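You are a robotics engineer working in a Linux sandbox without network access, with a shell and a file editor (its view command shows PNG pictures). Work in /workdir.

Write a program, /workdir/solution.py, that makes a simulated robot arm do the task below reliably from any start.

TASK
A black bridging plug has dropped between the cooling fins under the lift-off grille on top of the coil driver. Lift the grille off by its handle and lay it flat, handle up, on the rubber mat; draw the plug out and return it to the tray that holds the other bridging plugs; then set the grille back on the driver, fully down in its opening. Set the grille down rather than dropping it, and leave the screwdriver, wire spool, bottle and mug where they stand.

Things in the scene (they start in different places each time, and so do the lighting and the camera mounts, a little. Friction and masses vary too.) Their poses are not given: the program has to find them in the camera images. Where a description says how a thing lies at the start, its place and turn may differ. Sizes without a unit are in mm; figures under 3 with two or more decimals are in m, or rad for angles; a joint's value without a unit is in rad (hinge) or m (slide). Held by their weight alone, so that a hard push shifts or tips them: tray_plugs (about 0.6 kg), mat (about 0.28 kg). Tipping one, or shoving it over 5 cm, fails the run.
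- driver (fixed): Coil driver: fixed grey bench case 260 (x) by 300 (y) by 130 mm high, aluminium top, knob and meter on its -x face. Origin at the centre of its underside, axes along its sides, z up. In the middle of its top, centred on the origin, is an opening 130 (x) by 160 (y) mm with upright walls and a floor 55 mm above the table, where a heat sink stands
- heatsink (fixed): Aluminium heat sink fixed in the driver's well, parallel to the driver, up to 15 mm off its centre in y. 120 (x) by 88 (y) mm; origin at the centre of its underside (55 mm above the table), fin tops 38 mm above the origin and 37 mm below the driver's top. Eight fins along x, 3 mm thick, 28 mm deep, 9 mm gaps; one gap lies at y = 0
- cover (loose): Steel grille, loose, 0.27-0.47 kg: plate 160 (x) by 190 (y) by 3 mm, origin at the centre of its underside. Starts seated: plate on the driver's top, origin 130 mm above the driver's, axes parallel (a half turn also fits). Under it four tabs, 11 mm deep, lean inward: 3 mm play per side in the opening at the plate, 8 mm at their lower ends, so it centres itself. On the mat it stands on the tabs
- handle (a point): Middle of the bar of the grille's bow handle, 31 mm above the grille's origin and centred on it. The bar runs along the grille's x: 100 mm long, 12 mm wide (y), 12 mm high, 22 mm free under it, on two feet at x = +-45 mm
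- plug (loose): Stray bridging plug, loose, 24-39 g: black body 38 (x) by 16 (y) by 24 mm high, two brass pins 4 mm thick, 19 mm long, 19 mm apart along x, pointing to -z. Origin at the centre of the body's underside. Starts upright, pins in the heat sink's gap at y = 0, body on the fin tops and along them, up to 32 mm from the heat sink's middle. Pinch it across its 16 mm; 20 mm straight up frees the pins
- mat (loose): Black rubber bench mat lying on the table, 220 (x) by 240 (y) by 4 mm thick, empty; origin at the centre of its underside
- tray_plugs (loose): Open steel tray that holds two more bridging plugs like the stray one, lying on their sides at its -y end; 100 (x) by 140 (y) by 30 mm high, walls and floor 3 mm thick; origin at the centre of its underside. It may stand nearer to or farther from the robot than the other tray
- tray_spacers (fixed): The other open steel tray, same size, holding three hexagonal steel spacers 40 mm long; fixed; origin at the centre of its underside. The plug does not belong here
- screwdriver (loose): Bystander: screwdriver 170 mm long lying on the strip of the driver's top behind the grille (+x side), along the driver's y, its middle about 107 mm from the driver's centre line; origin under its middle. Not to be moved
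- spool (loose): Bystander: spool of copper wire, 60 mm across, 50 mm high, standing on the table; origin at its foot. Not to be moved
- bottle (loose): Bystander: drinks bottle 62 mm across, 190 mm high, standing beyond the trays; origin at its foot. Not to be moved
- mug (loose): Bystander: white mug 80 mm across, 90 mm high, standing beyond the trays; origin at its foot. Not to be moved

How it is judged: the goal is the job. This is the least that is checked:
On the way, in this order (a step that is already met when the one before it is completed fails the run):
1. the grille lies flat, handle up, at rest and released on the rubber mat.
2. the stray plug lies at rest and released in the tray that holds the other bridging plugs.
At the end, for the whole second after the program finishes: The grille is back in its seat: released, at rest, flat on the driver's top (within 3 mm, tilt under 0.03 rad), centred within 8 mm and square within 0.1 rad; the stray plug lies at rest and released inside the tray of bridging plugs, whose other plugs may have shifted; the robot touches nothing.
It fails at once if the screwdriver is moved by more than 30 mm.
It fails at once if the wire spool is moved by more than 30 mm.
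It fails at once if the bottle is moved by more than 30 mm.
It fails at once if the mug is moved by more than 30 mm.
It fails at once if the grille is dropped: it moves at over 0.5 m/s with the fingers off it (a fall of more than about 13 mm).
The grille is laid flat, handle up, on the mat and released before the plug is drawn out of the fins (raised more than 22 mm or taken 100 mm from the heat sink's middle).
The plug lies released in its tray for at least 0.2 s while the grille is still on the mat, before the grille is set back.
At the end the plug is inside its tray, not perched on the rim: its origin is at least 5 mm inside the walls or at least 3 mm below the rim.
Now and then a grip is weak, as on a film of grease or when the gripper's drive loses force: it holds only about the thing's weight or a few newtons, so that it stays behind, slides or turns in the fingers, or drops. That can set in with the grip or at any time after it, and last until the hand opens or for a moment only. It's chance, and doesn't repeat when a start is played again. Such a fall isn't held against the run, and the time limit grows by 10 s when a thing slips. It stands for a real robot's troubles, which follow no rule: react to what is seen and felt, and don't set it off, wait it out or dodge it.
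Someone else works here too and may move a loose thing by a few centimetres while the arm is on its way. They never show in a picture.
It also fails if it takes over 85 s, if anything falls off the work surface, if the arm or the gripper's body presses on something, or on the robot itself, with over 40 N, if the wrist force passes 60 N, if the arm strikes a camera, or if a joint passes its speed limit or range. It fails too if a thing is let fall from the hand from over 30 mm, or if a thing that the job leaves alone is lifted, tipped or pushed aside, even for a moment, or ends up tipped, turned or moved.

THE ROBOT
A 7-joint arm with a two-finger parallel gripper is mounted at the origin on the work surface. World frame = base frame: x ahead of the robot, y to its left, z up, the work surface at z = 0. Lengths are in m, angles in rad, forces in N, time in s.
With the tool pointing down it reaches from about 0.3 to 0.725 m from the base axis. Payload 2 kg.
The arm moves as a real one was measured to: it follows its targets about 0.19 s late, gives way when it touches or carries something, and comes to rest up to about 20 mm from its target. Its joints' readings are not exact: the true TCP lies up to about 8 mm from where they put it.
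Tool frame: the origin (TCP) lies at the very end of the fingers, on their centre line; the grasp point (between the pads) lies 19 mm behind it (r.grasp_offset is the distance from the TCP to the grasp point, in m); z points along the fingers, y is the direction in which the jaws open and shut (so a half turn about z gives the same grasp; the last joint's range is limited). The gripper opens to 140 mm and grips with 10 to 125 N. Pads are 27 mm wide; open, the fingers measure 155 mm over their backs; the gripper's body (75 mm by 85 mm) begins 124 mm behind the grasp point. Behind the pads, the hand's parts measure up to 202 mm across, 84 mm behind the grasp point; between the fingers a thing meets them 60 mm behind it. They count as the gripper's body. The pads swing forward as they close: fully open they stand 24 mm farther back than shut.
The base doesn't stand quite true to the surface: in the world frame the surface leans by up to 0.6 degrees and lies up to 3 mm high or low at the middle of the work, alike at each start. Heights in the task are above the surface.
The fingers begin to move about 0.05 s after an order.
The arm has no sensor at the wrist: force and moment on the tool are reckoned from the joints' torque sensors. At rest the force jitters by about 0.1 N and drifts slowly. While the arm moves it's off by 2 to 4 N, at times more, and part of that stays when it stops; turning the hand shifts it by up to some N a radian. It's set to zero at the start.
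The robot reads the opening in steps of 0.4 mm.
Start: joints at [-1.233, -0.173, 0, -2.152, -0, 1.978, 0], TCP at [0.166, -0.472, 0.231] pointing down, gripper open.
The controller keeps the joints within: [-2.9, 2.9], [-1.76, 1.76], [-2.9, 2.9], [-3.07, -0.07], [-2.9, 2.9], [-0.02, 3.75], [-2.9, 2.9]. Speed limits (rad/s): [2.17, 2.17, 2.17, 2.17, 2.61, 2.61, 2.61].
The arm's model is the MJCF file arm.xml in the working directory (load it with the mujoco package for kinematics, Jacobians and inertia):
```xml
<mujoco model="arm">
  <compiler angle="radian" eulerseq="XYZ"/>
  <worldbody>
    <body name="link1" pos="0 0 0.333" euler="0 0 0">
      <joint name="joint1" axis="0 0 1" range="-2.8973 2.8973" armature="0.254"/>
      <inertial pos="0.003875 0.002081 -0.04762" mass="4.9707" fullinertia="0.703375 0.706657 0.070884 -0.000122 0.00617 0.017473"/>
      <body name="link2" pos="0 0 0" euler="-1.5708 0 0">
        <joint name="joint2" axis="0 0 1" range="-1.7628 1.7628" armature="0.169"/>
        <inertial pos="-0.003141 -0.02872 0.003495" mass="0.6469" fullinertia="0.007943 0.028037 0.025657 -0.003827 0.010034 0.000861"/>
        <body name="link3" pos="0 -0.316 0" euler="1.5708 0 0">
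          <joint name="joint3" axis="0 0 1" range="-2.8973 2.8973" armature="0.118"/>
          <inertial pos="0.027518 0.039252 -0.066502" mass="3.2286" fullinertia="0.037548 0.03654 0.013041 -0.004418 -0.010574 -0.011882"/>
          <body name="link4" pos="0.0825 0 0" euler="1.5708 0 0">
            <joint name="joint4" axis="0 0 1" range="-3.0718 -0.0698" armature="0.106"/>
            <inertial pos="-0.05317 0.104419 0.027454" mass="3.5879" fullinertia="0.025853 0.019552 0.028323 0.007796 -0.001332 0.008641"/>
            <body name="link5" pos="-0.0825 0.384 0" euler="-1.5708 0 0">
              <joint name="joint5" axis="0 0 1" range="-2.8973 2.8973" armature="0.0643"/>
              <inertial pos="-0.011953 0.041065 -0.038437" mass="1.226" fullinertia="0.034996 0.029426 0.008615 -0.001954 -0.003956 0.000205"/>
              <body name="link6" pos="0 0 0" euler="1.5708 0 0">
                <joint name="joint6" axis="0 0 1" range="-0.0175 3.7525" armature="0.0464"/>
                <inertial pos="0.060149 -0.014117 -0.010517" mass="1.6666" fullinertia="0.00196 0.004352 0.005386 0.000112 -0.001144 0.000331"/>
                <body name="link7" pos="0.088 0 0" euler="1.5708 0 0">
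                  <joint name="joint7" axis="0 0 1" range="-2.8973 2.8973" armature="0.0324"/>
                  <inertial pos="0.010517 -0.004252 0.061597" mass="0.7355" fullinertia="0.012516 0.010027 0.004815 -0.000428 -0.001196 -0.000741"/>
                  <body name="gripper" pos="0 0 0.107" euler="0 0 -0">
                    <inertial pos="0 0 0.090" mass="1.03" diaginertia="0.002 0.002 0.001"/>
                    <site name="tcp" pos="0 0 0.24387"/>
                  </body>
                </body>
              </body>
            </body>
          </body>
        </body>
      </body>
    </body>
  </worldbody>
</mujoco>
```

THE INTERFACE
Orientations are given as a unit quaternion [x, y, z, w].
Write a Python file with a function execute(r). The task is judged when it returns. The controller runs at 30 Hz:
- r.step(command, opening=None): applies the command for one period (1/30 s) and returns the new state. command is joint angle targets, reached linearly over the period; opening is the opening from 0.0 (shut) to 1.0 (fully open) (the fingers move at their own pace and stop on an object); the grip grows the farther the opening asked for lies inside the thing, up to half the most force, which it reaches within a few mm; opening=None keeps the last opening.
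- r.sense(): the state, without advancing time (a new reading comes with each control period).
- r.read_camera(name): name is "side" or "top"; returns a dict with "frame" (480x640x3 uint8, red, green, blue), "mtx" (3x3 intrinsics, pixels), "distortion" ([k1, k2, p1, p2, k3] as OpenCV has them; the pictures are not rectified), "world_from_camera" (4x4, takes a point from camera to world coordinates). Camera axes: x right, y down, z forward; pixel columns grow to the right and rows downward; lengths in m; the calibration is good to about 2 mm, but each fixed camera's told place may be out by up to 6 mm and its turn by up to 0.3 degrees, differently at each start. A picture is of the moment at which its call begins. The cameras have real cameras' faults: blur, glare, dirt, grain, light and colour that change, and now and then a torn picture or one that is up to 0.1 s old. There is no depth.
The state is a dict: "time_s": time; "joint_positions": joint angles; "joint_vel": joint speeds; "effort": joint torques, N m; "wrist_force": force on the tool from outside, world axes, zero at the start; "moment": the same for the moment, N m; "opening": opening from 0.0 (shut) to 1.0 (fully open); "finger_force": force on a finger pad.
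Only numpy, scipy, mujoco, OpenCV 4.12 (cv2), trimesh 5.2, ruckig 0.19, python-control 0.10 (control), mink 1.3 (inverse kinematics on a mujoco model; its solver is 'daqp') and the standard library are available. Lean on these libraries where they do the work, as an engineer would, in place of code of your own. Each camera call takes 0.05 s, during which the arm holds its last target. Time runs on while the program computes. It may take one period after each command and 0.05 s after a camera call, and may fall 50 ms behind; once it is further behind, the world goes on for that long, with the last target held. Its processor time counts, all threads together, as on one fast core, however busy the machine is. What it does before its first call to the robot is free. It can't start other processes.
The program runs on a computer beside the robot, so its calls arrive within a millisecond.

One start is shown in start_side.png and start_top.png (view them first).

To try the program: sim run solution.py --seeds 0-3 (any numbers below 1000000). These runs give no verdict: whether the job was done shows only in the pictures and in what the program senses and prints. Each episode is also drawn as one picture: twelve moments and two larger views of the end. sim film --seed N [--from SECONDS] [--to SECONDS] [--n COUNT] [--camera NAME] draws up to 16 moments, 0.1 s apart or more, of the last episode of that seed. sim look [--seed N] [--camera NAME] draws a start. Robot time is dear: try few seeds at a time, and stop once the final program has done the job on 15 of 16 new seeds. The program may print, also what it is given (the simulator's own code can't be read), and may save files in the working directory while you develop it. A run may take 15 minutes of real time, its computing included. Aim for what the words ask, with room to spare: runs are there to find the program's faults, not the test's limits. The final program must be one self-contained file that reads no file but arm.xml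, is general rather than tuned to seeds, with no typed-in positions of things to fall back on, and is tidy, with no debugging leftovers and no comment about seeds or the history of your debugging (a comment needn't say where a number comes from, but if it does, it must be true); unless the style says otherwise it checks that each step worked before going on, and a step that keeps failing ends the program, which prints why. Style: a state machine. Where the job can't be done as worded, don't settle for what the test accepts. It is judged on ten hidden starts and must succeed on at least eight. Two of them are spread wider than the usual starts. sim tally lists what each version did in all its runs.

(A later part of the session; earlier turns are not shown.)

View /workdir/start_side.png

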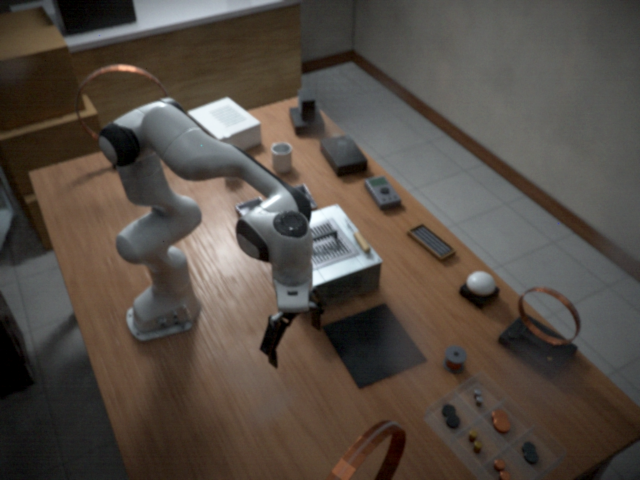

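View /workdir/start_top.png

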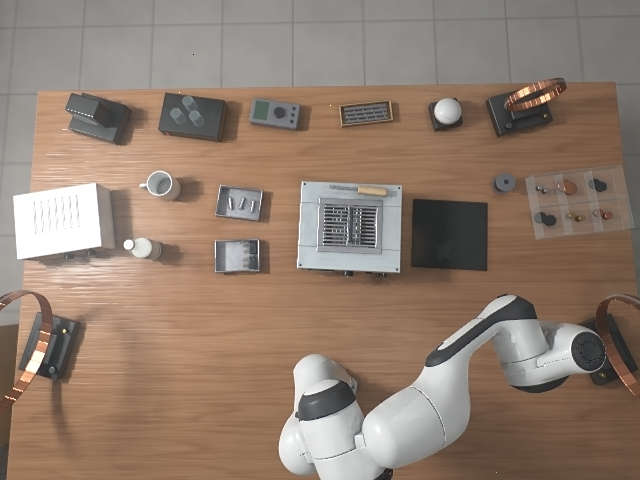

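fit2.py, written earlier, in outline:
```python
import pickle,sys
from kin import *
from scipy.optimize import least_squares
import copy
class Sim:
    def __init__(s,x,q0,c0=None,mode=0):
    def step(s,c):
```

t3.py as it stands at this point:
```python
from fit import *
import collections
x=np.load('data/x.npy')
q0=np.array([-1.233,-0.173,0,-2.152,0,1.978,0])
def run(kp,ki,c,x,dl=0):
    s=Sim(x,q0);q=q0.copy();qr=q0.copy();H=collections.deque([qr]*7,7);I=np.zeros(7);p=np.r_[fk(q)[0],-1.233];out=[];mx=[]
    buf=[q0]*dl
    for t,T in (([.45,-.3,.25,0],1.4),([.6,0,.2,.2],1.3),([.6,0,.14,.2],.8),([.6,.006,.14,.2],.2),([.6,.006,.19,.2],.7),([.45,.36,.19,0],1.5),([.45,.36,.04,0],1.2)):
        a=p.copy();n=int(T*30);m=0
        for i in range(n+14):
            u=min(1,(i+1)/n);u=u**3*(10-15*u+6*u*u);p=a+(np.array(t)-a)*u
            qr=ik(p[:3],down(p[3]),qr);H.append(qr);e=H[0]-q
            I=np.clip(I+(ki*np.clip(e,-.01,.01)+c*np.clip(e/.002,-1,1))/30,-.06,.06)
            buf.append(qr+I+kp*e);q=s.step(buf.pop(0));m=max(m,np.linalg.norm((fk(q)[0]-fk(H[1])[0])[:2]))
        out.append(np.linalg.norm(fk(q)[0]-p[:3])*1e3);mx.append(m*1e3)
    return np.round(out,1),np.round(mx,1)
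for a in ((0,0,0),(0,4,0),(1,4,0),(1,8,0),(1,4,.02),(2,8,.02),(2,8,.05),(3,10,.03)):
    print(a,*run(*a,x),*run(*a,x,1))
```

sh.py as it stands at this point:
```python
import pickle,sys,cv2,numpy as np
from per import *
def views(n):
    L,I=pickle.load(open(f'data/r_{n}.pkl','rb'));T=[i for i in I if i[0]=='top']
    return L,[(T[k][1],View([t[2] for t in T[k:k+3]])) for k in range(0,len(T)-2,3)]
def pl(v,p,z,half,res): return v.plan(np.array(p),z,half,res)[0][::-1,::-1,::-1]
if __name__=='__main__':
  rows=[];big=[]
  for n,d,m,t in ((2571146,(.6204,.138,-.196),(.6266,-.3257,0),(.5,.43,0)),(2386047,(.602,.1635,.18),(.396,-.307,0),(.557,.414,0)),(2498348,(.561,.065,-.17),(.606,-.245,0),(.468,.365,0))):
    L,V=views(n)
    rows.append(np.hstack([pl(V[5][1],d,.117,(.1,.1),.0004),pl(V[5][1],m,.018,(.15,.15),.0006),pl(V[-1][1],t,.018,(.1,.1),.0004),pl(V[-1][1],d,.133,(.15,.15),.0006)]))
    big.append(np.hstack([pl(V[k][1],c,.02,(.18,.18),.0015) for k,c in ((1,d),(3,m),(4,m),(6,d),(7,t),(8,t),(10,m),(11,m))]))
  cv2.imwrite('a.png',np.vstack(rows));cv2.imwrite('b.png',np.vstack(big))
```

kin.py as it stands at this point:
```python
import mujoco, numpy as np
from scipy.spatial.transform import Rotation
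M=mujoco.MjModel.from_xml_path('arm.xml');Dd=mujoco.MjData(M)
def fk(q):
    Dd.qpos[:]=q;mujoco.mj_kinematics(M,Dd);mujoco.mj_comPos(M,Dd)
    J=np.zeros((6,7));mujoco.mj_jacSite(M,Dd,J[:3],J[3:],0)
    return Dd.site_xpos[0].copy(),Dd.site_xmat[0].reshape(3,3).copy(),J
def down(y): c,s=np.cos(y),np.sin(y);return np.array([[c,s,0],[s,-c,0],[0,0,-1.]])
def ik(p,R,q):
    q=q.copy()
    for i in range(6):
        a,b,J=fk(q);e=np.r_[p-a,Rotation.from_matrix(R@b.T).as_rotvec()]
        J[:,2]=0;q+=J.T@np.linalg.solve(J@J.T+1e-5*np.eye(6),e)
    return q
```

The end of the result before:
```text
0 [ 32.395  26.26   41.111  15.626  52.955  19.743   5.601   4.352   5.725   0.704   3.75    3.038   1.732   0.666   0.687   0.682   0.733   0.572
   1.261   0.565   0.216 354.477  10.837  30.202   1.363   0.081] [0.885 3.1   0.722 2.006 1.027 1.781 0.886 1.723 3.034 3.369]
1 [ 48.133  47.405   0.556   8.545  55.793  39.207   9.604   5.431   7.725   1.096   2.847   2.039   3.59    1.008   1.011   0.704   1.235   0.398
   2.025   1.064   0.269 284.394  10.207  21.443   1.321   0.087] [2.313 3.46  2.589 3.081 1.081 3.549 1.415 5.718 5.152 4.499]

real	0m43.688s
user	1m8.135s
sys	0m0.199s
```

```bash
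cd /workdir; cat > t3.py <<'E'
from fit2 import *
import collections
x=np.load('data/x0.npy');X=np.exp(x)
q0=np.array([-1.233,-0.173,0,-2.152,0,1.978,0])
rng=np.random.default_rng(0)
def run(kp,kd,ki,ff,nd,tau,x):
    s=Sim(x,q0);q=q0.copy();qr=q0.copy();H=collections.deque([qr]*(nd+1),nd+1);I=np.zeros(7);p=np.r_[fk(q)[0],-1.233];out=[];mx=[];ov=[];qm=q0.copy();ep=np.zeros(7);z=np.zeros(7)
    for t,T in (([.45,-.3,.25,0],1.6),([.6,0,.2,.2],1.5),([.6,0,.14,.2],.6),([.6,.006,.14,.2],.25),([.6,.006,.19,.2],.6),([.45,.36,.19,0],1.7),([.45,.36,.04,0],1.),([.45,.36,.047,0],.25)):
        a=p.copy();n=int(T*30);m=0;o=0
        for i in range(n+15):
            u=min(1,(i+1)/n);u=u**3*(10-15*u+6*u*u);p=a+(np.array(t)-a)*u
            qn=ik(p[:3],down(p[3]),qr);dq=qn-qr;qr=qn;H.append(qr);qm0=qm;qm=qm+(H[0]-qm)*tau;e=qm-q
            z=np.clip(z+dq/.002,-1,1)
            fk(qr);J=np.zeros((6,7));mujoco.mj_jacBody(M,Dd,J[:3],J[3:],8);K=np.diag([35,28,45,18,45,22,7])+J.T@(np.repeat([350,11],3)[:,None]*J)
            F=np.linalg.solve(K,z*np.array([.65,.65,0,.6,0,.5,.2]))*ff
            if np.abs(qm-qm0).max()<.3/30:I=np.clip(I+(ki*np.clip(e,-.01,.01))/30,-.06,.06)
            q=s.step(qr+I+kp*e+kd*(e-ep)*30+F);ep=e;P=fk(q)[0];m=max(m,np.linalg.norm((P-fk(qm)[0])[:2]));dd=(t-a)[:3];o=max(o,(P-t[:3])@dd/np.linalg.norm(dd))
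        out.append(np.linalg.norm(fk(q)[0]-p[:3])*1e3);mx.append(m*1e3);ov.append(o*1e3)
    return np.round([out,mx,ov],1)
xs=[x,x+np.r_[np.zeros(14),np.full(7,.35),np.zeros(5)],x+np.r_[np.zeros(14),np.full(7,-.35),np.zeros(5)]]
for a in ((0,0,0,0,3,.3),(1,0,4,0,6,1),(1,0,4,0,3,.3),(.5,0,3,0,3,.3),(1,.1,4,0,3,.3),(1,.1,4,0,3,.4),(1,.1,4,0,4,.4),(1.5,.2,5,0,3,.35),(0,0,0,1,3,.3),(0,0,2,1,3,.3),(.5,0.05,3,1,3,.3),(1,.1,4,1,3,.35),(1,.15,3,.8,3,.35)):
    R=np.array([run(*a,y) for y in xs]).mean(0);print(a,*np.round(R,1))
E
OMP_NUM_THREADS=1 python t3.py
```

```text
(0, 0, 0, 0, 3, 0.3) [2.4 5.  3.5 3.2 3.8 5.6 3.5 2.1] [10.9 13.8  5.5  3.8  4.9 13.7  6.3  3.3] [2.1 0.5 2.7 0.  1.5 0.5 3.9 0. ]
(1, 0, 4, 0, 6, 1) [1.3 2.6 7.8 2.6 5.9 1.3 3.  2.9] [13.2 14.7  4.2  4.8  4.1 14.1  4.3  3.7] [1.9 1.1 8.6 1.5 8.6 1.  2.7 3. ]
(1, 0, 4, 0, 3, 0.3) [0.9 2.1 9.1 2.9 7.2 1.6 2.2 1.4] [10.4 13.5  4.9  5.1  4.8 12.7  4.6  4.4] [ 1.   0.5  9.7  1.6 10.4  0.7  2.   3.1]
(0.5, 0, 3, 0, 3, 0.3) [1.8 3.4 2.8 1.6 2.6 2.2 3.7 3.3] [ 9.7 14.4  3.7  2.6  4.9 13.5  4.2  4.9] [2.2 1.2 7.6 1.5 7.9 1.  5.  2.3]
(1, 0.1, 4, 0, 3, 0.3) [1.1 2.3 1.8 1.6 1.1 1.2 2.  1.2] [ 9.6 11.8  2.9  2.   3.2 10.8  2.8  4.4] [0.8 0.2 4.1 1.7 4.1 0.2 1.9 1.6]
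(1, 0.1, 4, 0, 3, 0.4) [1.2 1.4 2.3 1.8 1.4 1.1 1.8 1.1] [6.  9.1 2.9 2.  3.  8.3 2.7 4.6] [1.9 0.9 5.4 1.9 5.4 0.8 3.3 2.1]
(1, 0.1, 4, 0, 4, 0.4) [1.2 2.  2.4 1.7 1.8 1.2 1.9 1.2] [ 9.9 11.5  2.9  1.9  2.9 10.7  2.6  4.3] [1.5 0.4 4.7 1.7 4.4 0.4 2.7 1.9]
(1.5, 0.2, 5, 0, 3, 0.35) [1.  1.3 1.4 0.8 0.7 0.8 1.5 0.9] [8.1 9.7 2.2 2.2 3.2 8.9 2.3 3.8] [0.7 0.1 1.6 1.8 2.1 0.4 1.3 1.6]
(0, 0, 0, 1, 3, 0.3) [2.8 4.5 5.6 4.5 4.5 3.1 5.6 3.3] [7.5 9.5 4.8 2.8 2.2 9.6 4.4 2.8] [3.3 4.6 6.  0.6 5.1 3.4 7.2 1.4]
(0, 0, 2, 1, 3, 0.3) [1.8 2.5 4.9 1.7 8.  3.2 3.  6.6] [ 8.4 10.2  4.2  3.5  2.6 11.2  4.7  3.2] [ 3.9  2.9  6.8  0.3 10.5  4.3  7.8  6.4]
(0.5, 0.05, 3, 1, 3, 0.3) [1.3 1.4 1.2 1.1 3.3 1.5 1.6 4.4] [ 8.8  9.4  4.1  2.6  2.2 10.   3.3  2.6] [2.3 1.8 6.3 0.5 8.1 1.8 4.2 5. ]
(1, 0.1, 4, 1, 3, 0.35) [1.2 1.2 1.8 1.2 2.9 1.  1.1 2.7] [7.4 7.7 3.7 2.8 2.7 7.5 2.8 2.4] [2.  1.7 5.6 0.9 6.9 1.3 3.1 4.5]
(1, 0.15, 3, 0.8, 3, 0.35) [1.  1.2 1.1 0.7 2.4 1.  1.4 2.1] [6.3 7.2 2.3 2.3 1.8 7.5 2.  2.8] [1.2 1.  3.3 1.1 4.5 0.8 2.4 3.2]
```

```bash
cd /workdir; cat > t4.py <<'E'
from sh import *
rows=[]
for n,d in ((2571146,(.6204,.138,-.196)),(2386047,(.602,.1635,.18)),(2498348,(.561,.065,-.17))):
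    L,V=views(n);_,I=pickle.load(open(f'data/r_{n}.pkl','rb'));S=[i[2] for i in I if i[0]=='side']
    def nm(a): lo,hi=np.percentile(a[120:-120,120:-120],[1,99]);return (a-lo)/(hi-lo)*230+10
    r=[]
    for k in (5,9):
        u,w=V[k][1].project(np.array([*d[:2],.11])).astype(int);r.append(nm(cv2.resize(V[k][1].rgb[w-32:w+32,u-32:u+32,::-1],(500,500),interpolation=cv2.INTER_NEAREST)))
    for k,c,h in ((5,(*d[:2],.11),40),(3,fk_ if 0 else None,80)):
        v=View([S[k]]*3)
        if c is None:
            from kin import fk
            c=fk(V[k][0]['joint_positions'])[0]*[1,1,.3]
        u,w=v.project(np.array(c)).astype(int);r.append(nm(cv2.resize(v.rgb[w-h:w+h,u-h:u+h,::-1],(500,500),interpolation=cv2.INTER_CUBIC)))
    rows.append(np.hstack(r))
cv2.imwrite('a.png',np.vstack(rows).clip(0,255).astype('u1'))
E
python t4.py
```

View /workdir/a.png

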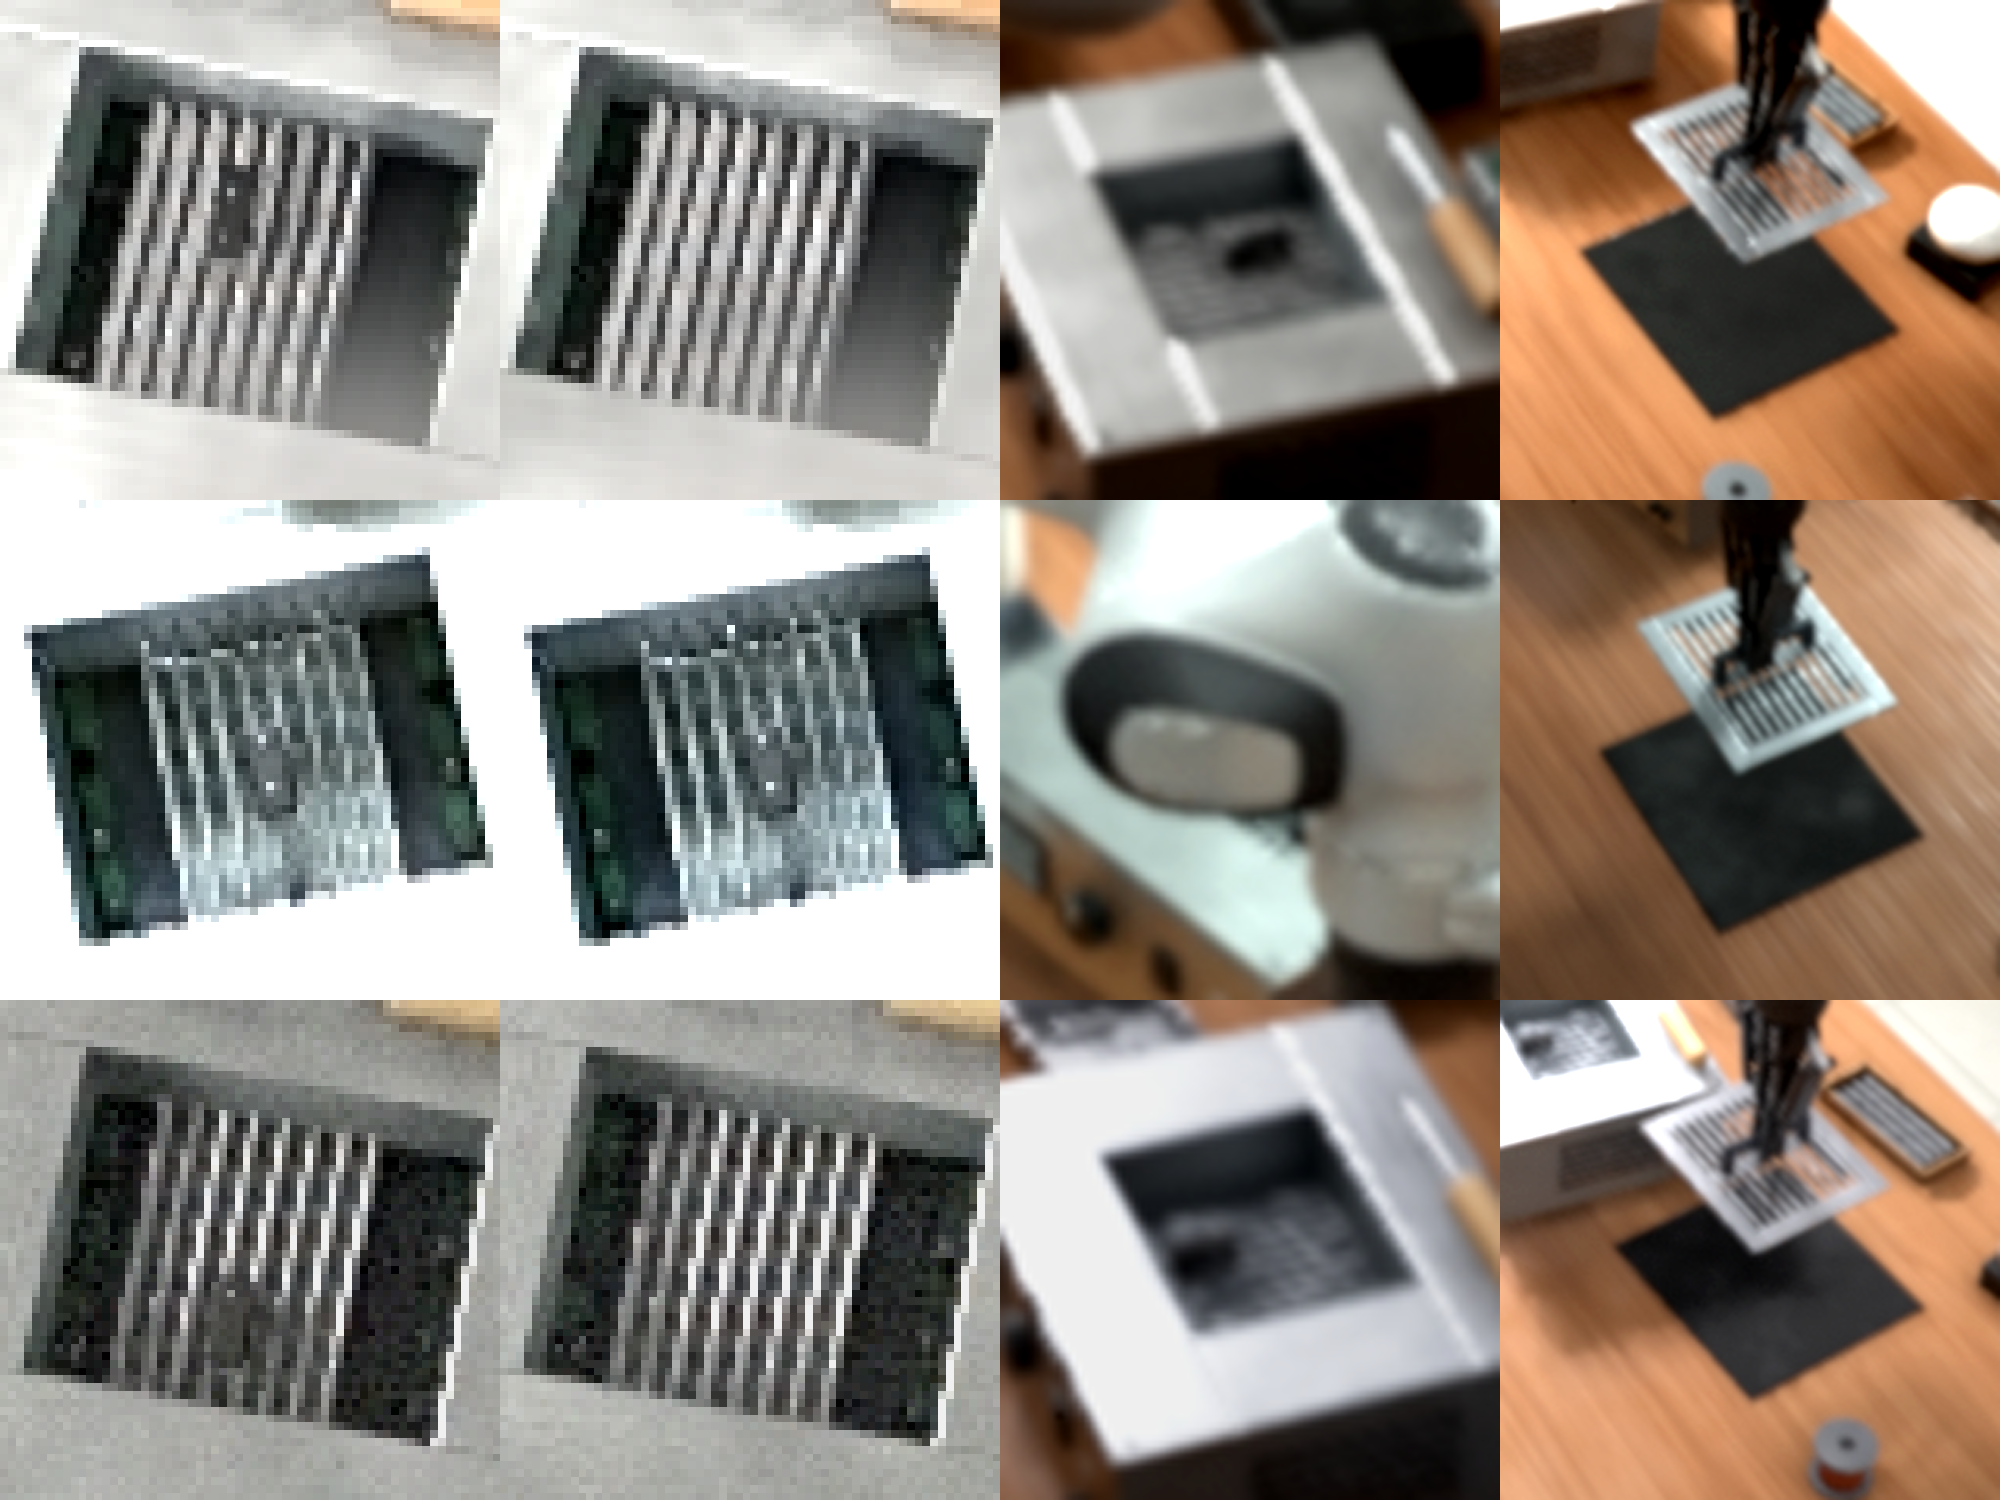

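```bash
cd /workdir; cat > t4.py <<'E'
from sh import *
import matplotlib.pyplot as plt
f,a=plt.subplots(3,4,figsize=(22,15))
for r,(n,d,m) in enumerate(((2571146,(.6204,.138,-.196),(.6266,-.3257,0)),(2386047,(.602,.1635,.18),(.396,-.307,0)),(2498348,(.561,.065,-.17),(.606,-.245,0.05)))):
    L,V=views(n);_,I=pickle.load(open(f'data/r_{n}.pkl','rb'));S=[i[2] for i in I if i[0]=='side']
    v=V[8][1];g,q=fit_rectangle(v,(.16,.19),.018,m);print(g,q)
    im,_,l=v.plan(g,.018,(.1,.11),.0005);a[r,0].imshow(im.astype('u1'),extent=(-110,110,100,-100))
    a[r,1].plot(l[:,0,0]*1e3,im[:,90:170].mean((1,2)));a[r,1].plot(l[0,:,1]*1e3,im[120:280].mean((0,2)));a[r,1].grid()
    s=View([S[8]]*3);print(fit_rectangle(s,(.16,.19),.018,m,.02),fit_rectangle(s,(.26,.3),.13,d,.02),d)
    a[r,2].imshow(s.plan(g,.018,(.15,.15),.001)[0].astype('u1'),extent=(-150,150,150,-150))
    s=View([S[6]]*3);a[r,3].imshow(s.plan(np.array(d),.105,(.16,.16),.001)[0].astype('u1'),extent=(-160,160,160,-160))
plt.tight_layout();plt.savefig('a.png',dpi=90)
E
python t4.py
```

View /workdir/a.png

```text
[ 0.62826189 -0.32086293 -0.02076191] [1. 1. 1. 1.]
(array([ 0.6221987 , -0.31922867, -0.0250924 ]), array([0.25, 1.  , 0.  , 0.  ])) (array([ 0.60758803,  0.13760609, -0.19838653]), array([0.5       , 0.66666667, 0.08333333, 0.25      ])) (0.6204, 0.138, -0.196)
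[ 0.39901897 -0.30380891 -0.0495131 ] [1. 1. 1. 1.]
(array([ 0.40472135, -0.31920169, -0.05467741]), array([1.        , 1.        , 0.41666667, 1.        ])) (array([0.60751929, 0.14465267, 0.17355807]), array([0.33333333, 0.91666667, 0.5       , 1.        ])) (0.602, 0.1635, 0.18)
[ 0.60803238 -0.24435533  0.02625673] [1. 1. 1. 1.]
(array([ 0.61390987, -0.23472192,  0.02526402]), array([1.        , 1.        , 0.08333333, 0.        ])) (array([ 0.56668084,  0.07446568, -0.18028344]), array([0.75      , 0.66666667, 0.        , 0.5       ])) (0.561, 0.065, -0.17)
```

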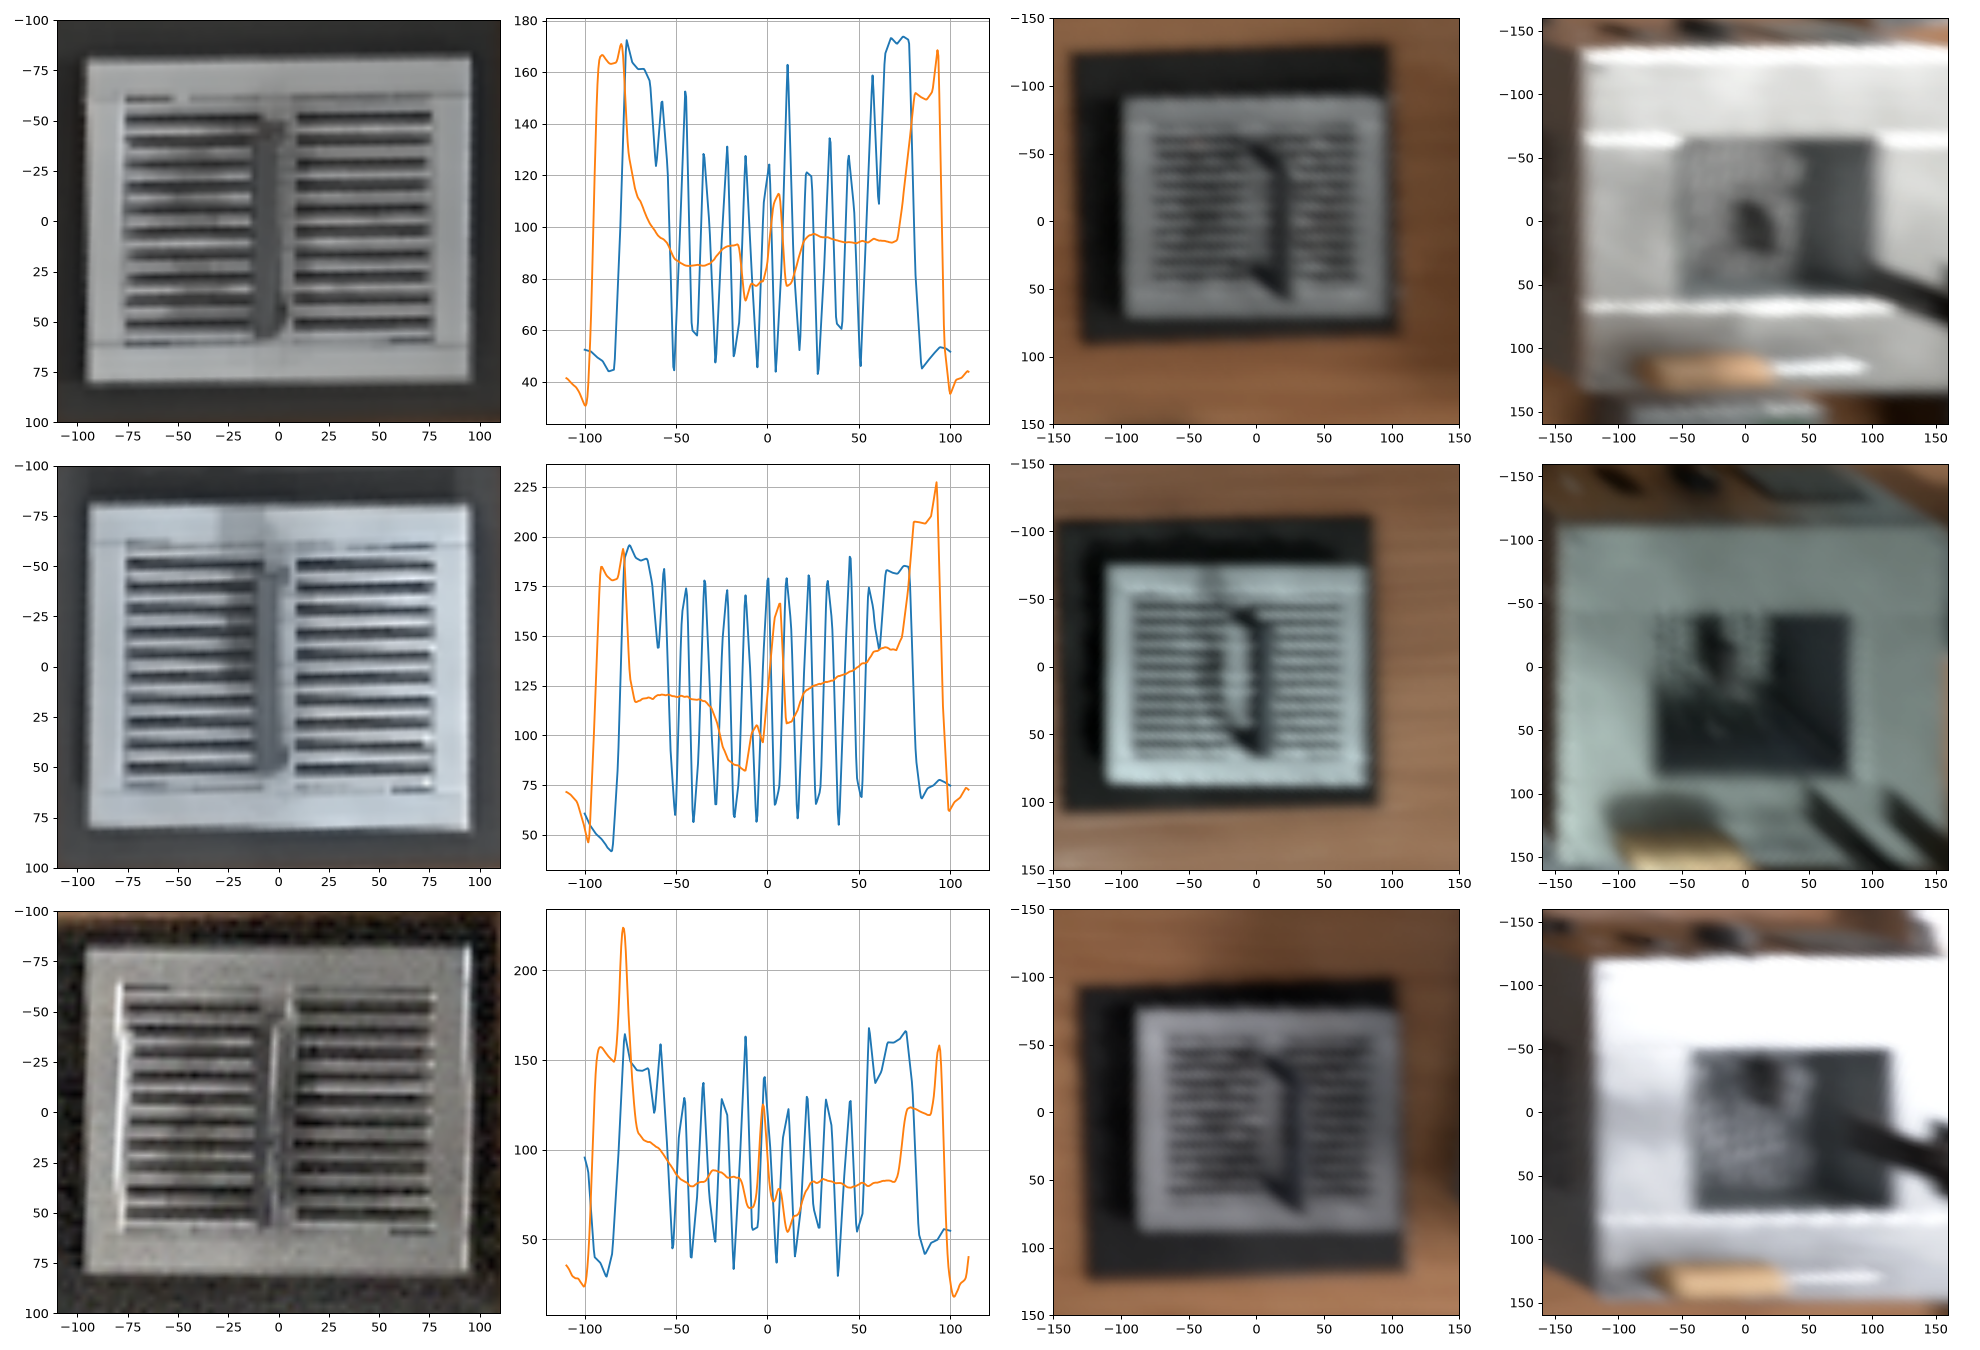

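```bash
cd /workdir; cat > t5.py <<'E'
import pickle
from kin import *
for n in (2571146,2386047,2498348):
    L,_=pickle.load(open(f'data/r_{n}.pkl','rb'))
    for l in L:
        t=l['time_s']
        if n==2386047 and (8.15<t<8.5 or 15.4<t<15.7):print(round(t,2),round(l['o']*140,1),round(l['opening']*140,1),round(l['finger_force'],1))
        if abs(t-15.3)<.02 or (n==2498348 and abs(t-11.5)<.02): p,R,_=fk(l['joint_positions']);print(n,t,p,np.arctan2(R[1,0],R[0,0]),R[:,2])
q=np.array([0,-.3,0,-2.3,0,2,0.])
for p in ((.26,0,.32),(.3,0,.3),(.24,0,.3)):print(ik(np.array(p),down(0),ik(np.array(p),down(0),q)))
E
python t5.py; for s in $(seq 10 33); do sim look --seed $s --camera top >/dev/null; done; ls pics | wc -l
```

```text
8.16 15.7 18.1 0.0
8.19 14.0 16.1 0.0
8.22 12.3 14.5 0.0
8.26 10.7 13.0 0.0
8.29 9.0 11.4 13.4
8.32 0.0 10.6 36.0
8.36 0.0 9.8 61.9
8.39 0.0 9.8 62.8
8.43 0.0 9.8 62.1
8.46 0.0 9.8 62.1
8.49 0.0 9.8 62.1
2386047 15.2917 [ 0.39824528 -0.31692289  0.02585126] -0.02664521952990799 [ 0.00171492 -0.00126737 -0.99999773]
15.43 0.0 9.8 62.2
15.46 13.2 9.8 62.2
15.49 16.5 11.8 12.1
15.53 19.8 14.9 0.0
15.56 23.2 18.5 0.0
15.59 26.5 21.6 0.0
15.62 29.8 25.2 0.0
15.66 33.2 28.3 0.0
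15.69 36.5 31.8 0.0
2498348 11.5 [ 0.57478497 -0.18436418  0.19060424] -0.04967243298802374 [ 0.02409896 -0.00955298 -0.99966393]
2498348 15.3 [ 0.60517779 -0.24806131  0.02692479] 0.049276924713130374 [ 1.75533417e-04  5.49526022e-04 -9.99999834e-01]
[-1.41821319e-05 -9.56591792e-01  0.00000000e+00 -2.51216779e+00
 -4.23429001e-06  1.55557600e+00 -8.24285414e-06]
[-1.19713844e-05 -8.32759925e-01  0.00000000e+00 -2.50235442e+00
 -4.96715604e-06  1.66959449e+00 -6.04662715e-06]
[-1.59448445e-05 -1.04107396e+00  0.00000000e+00 -2.60012602e+00
 -3.71235139e-06  1.55905206e+00 -9.64887687e-06]
29
```

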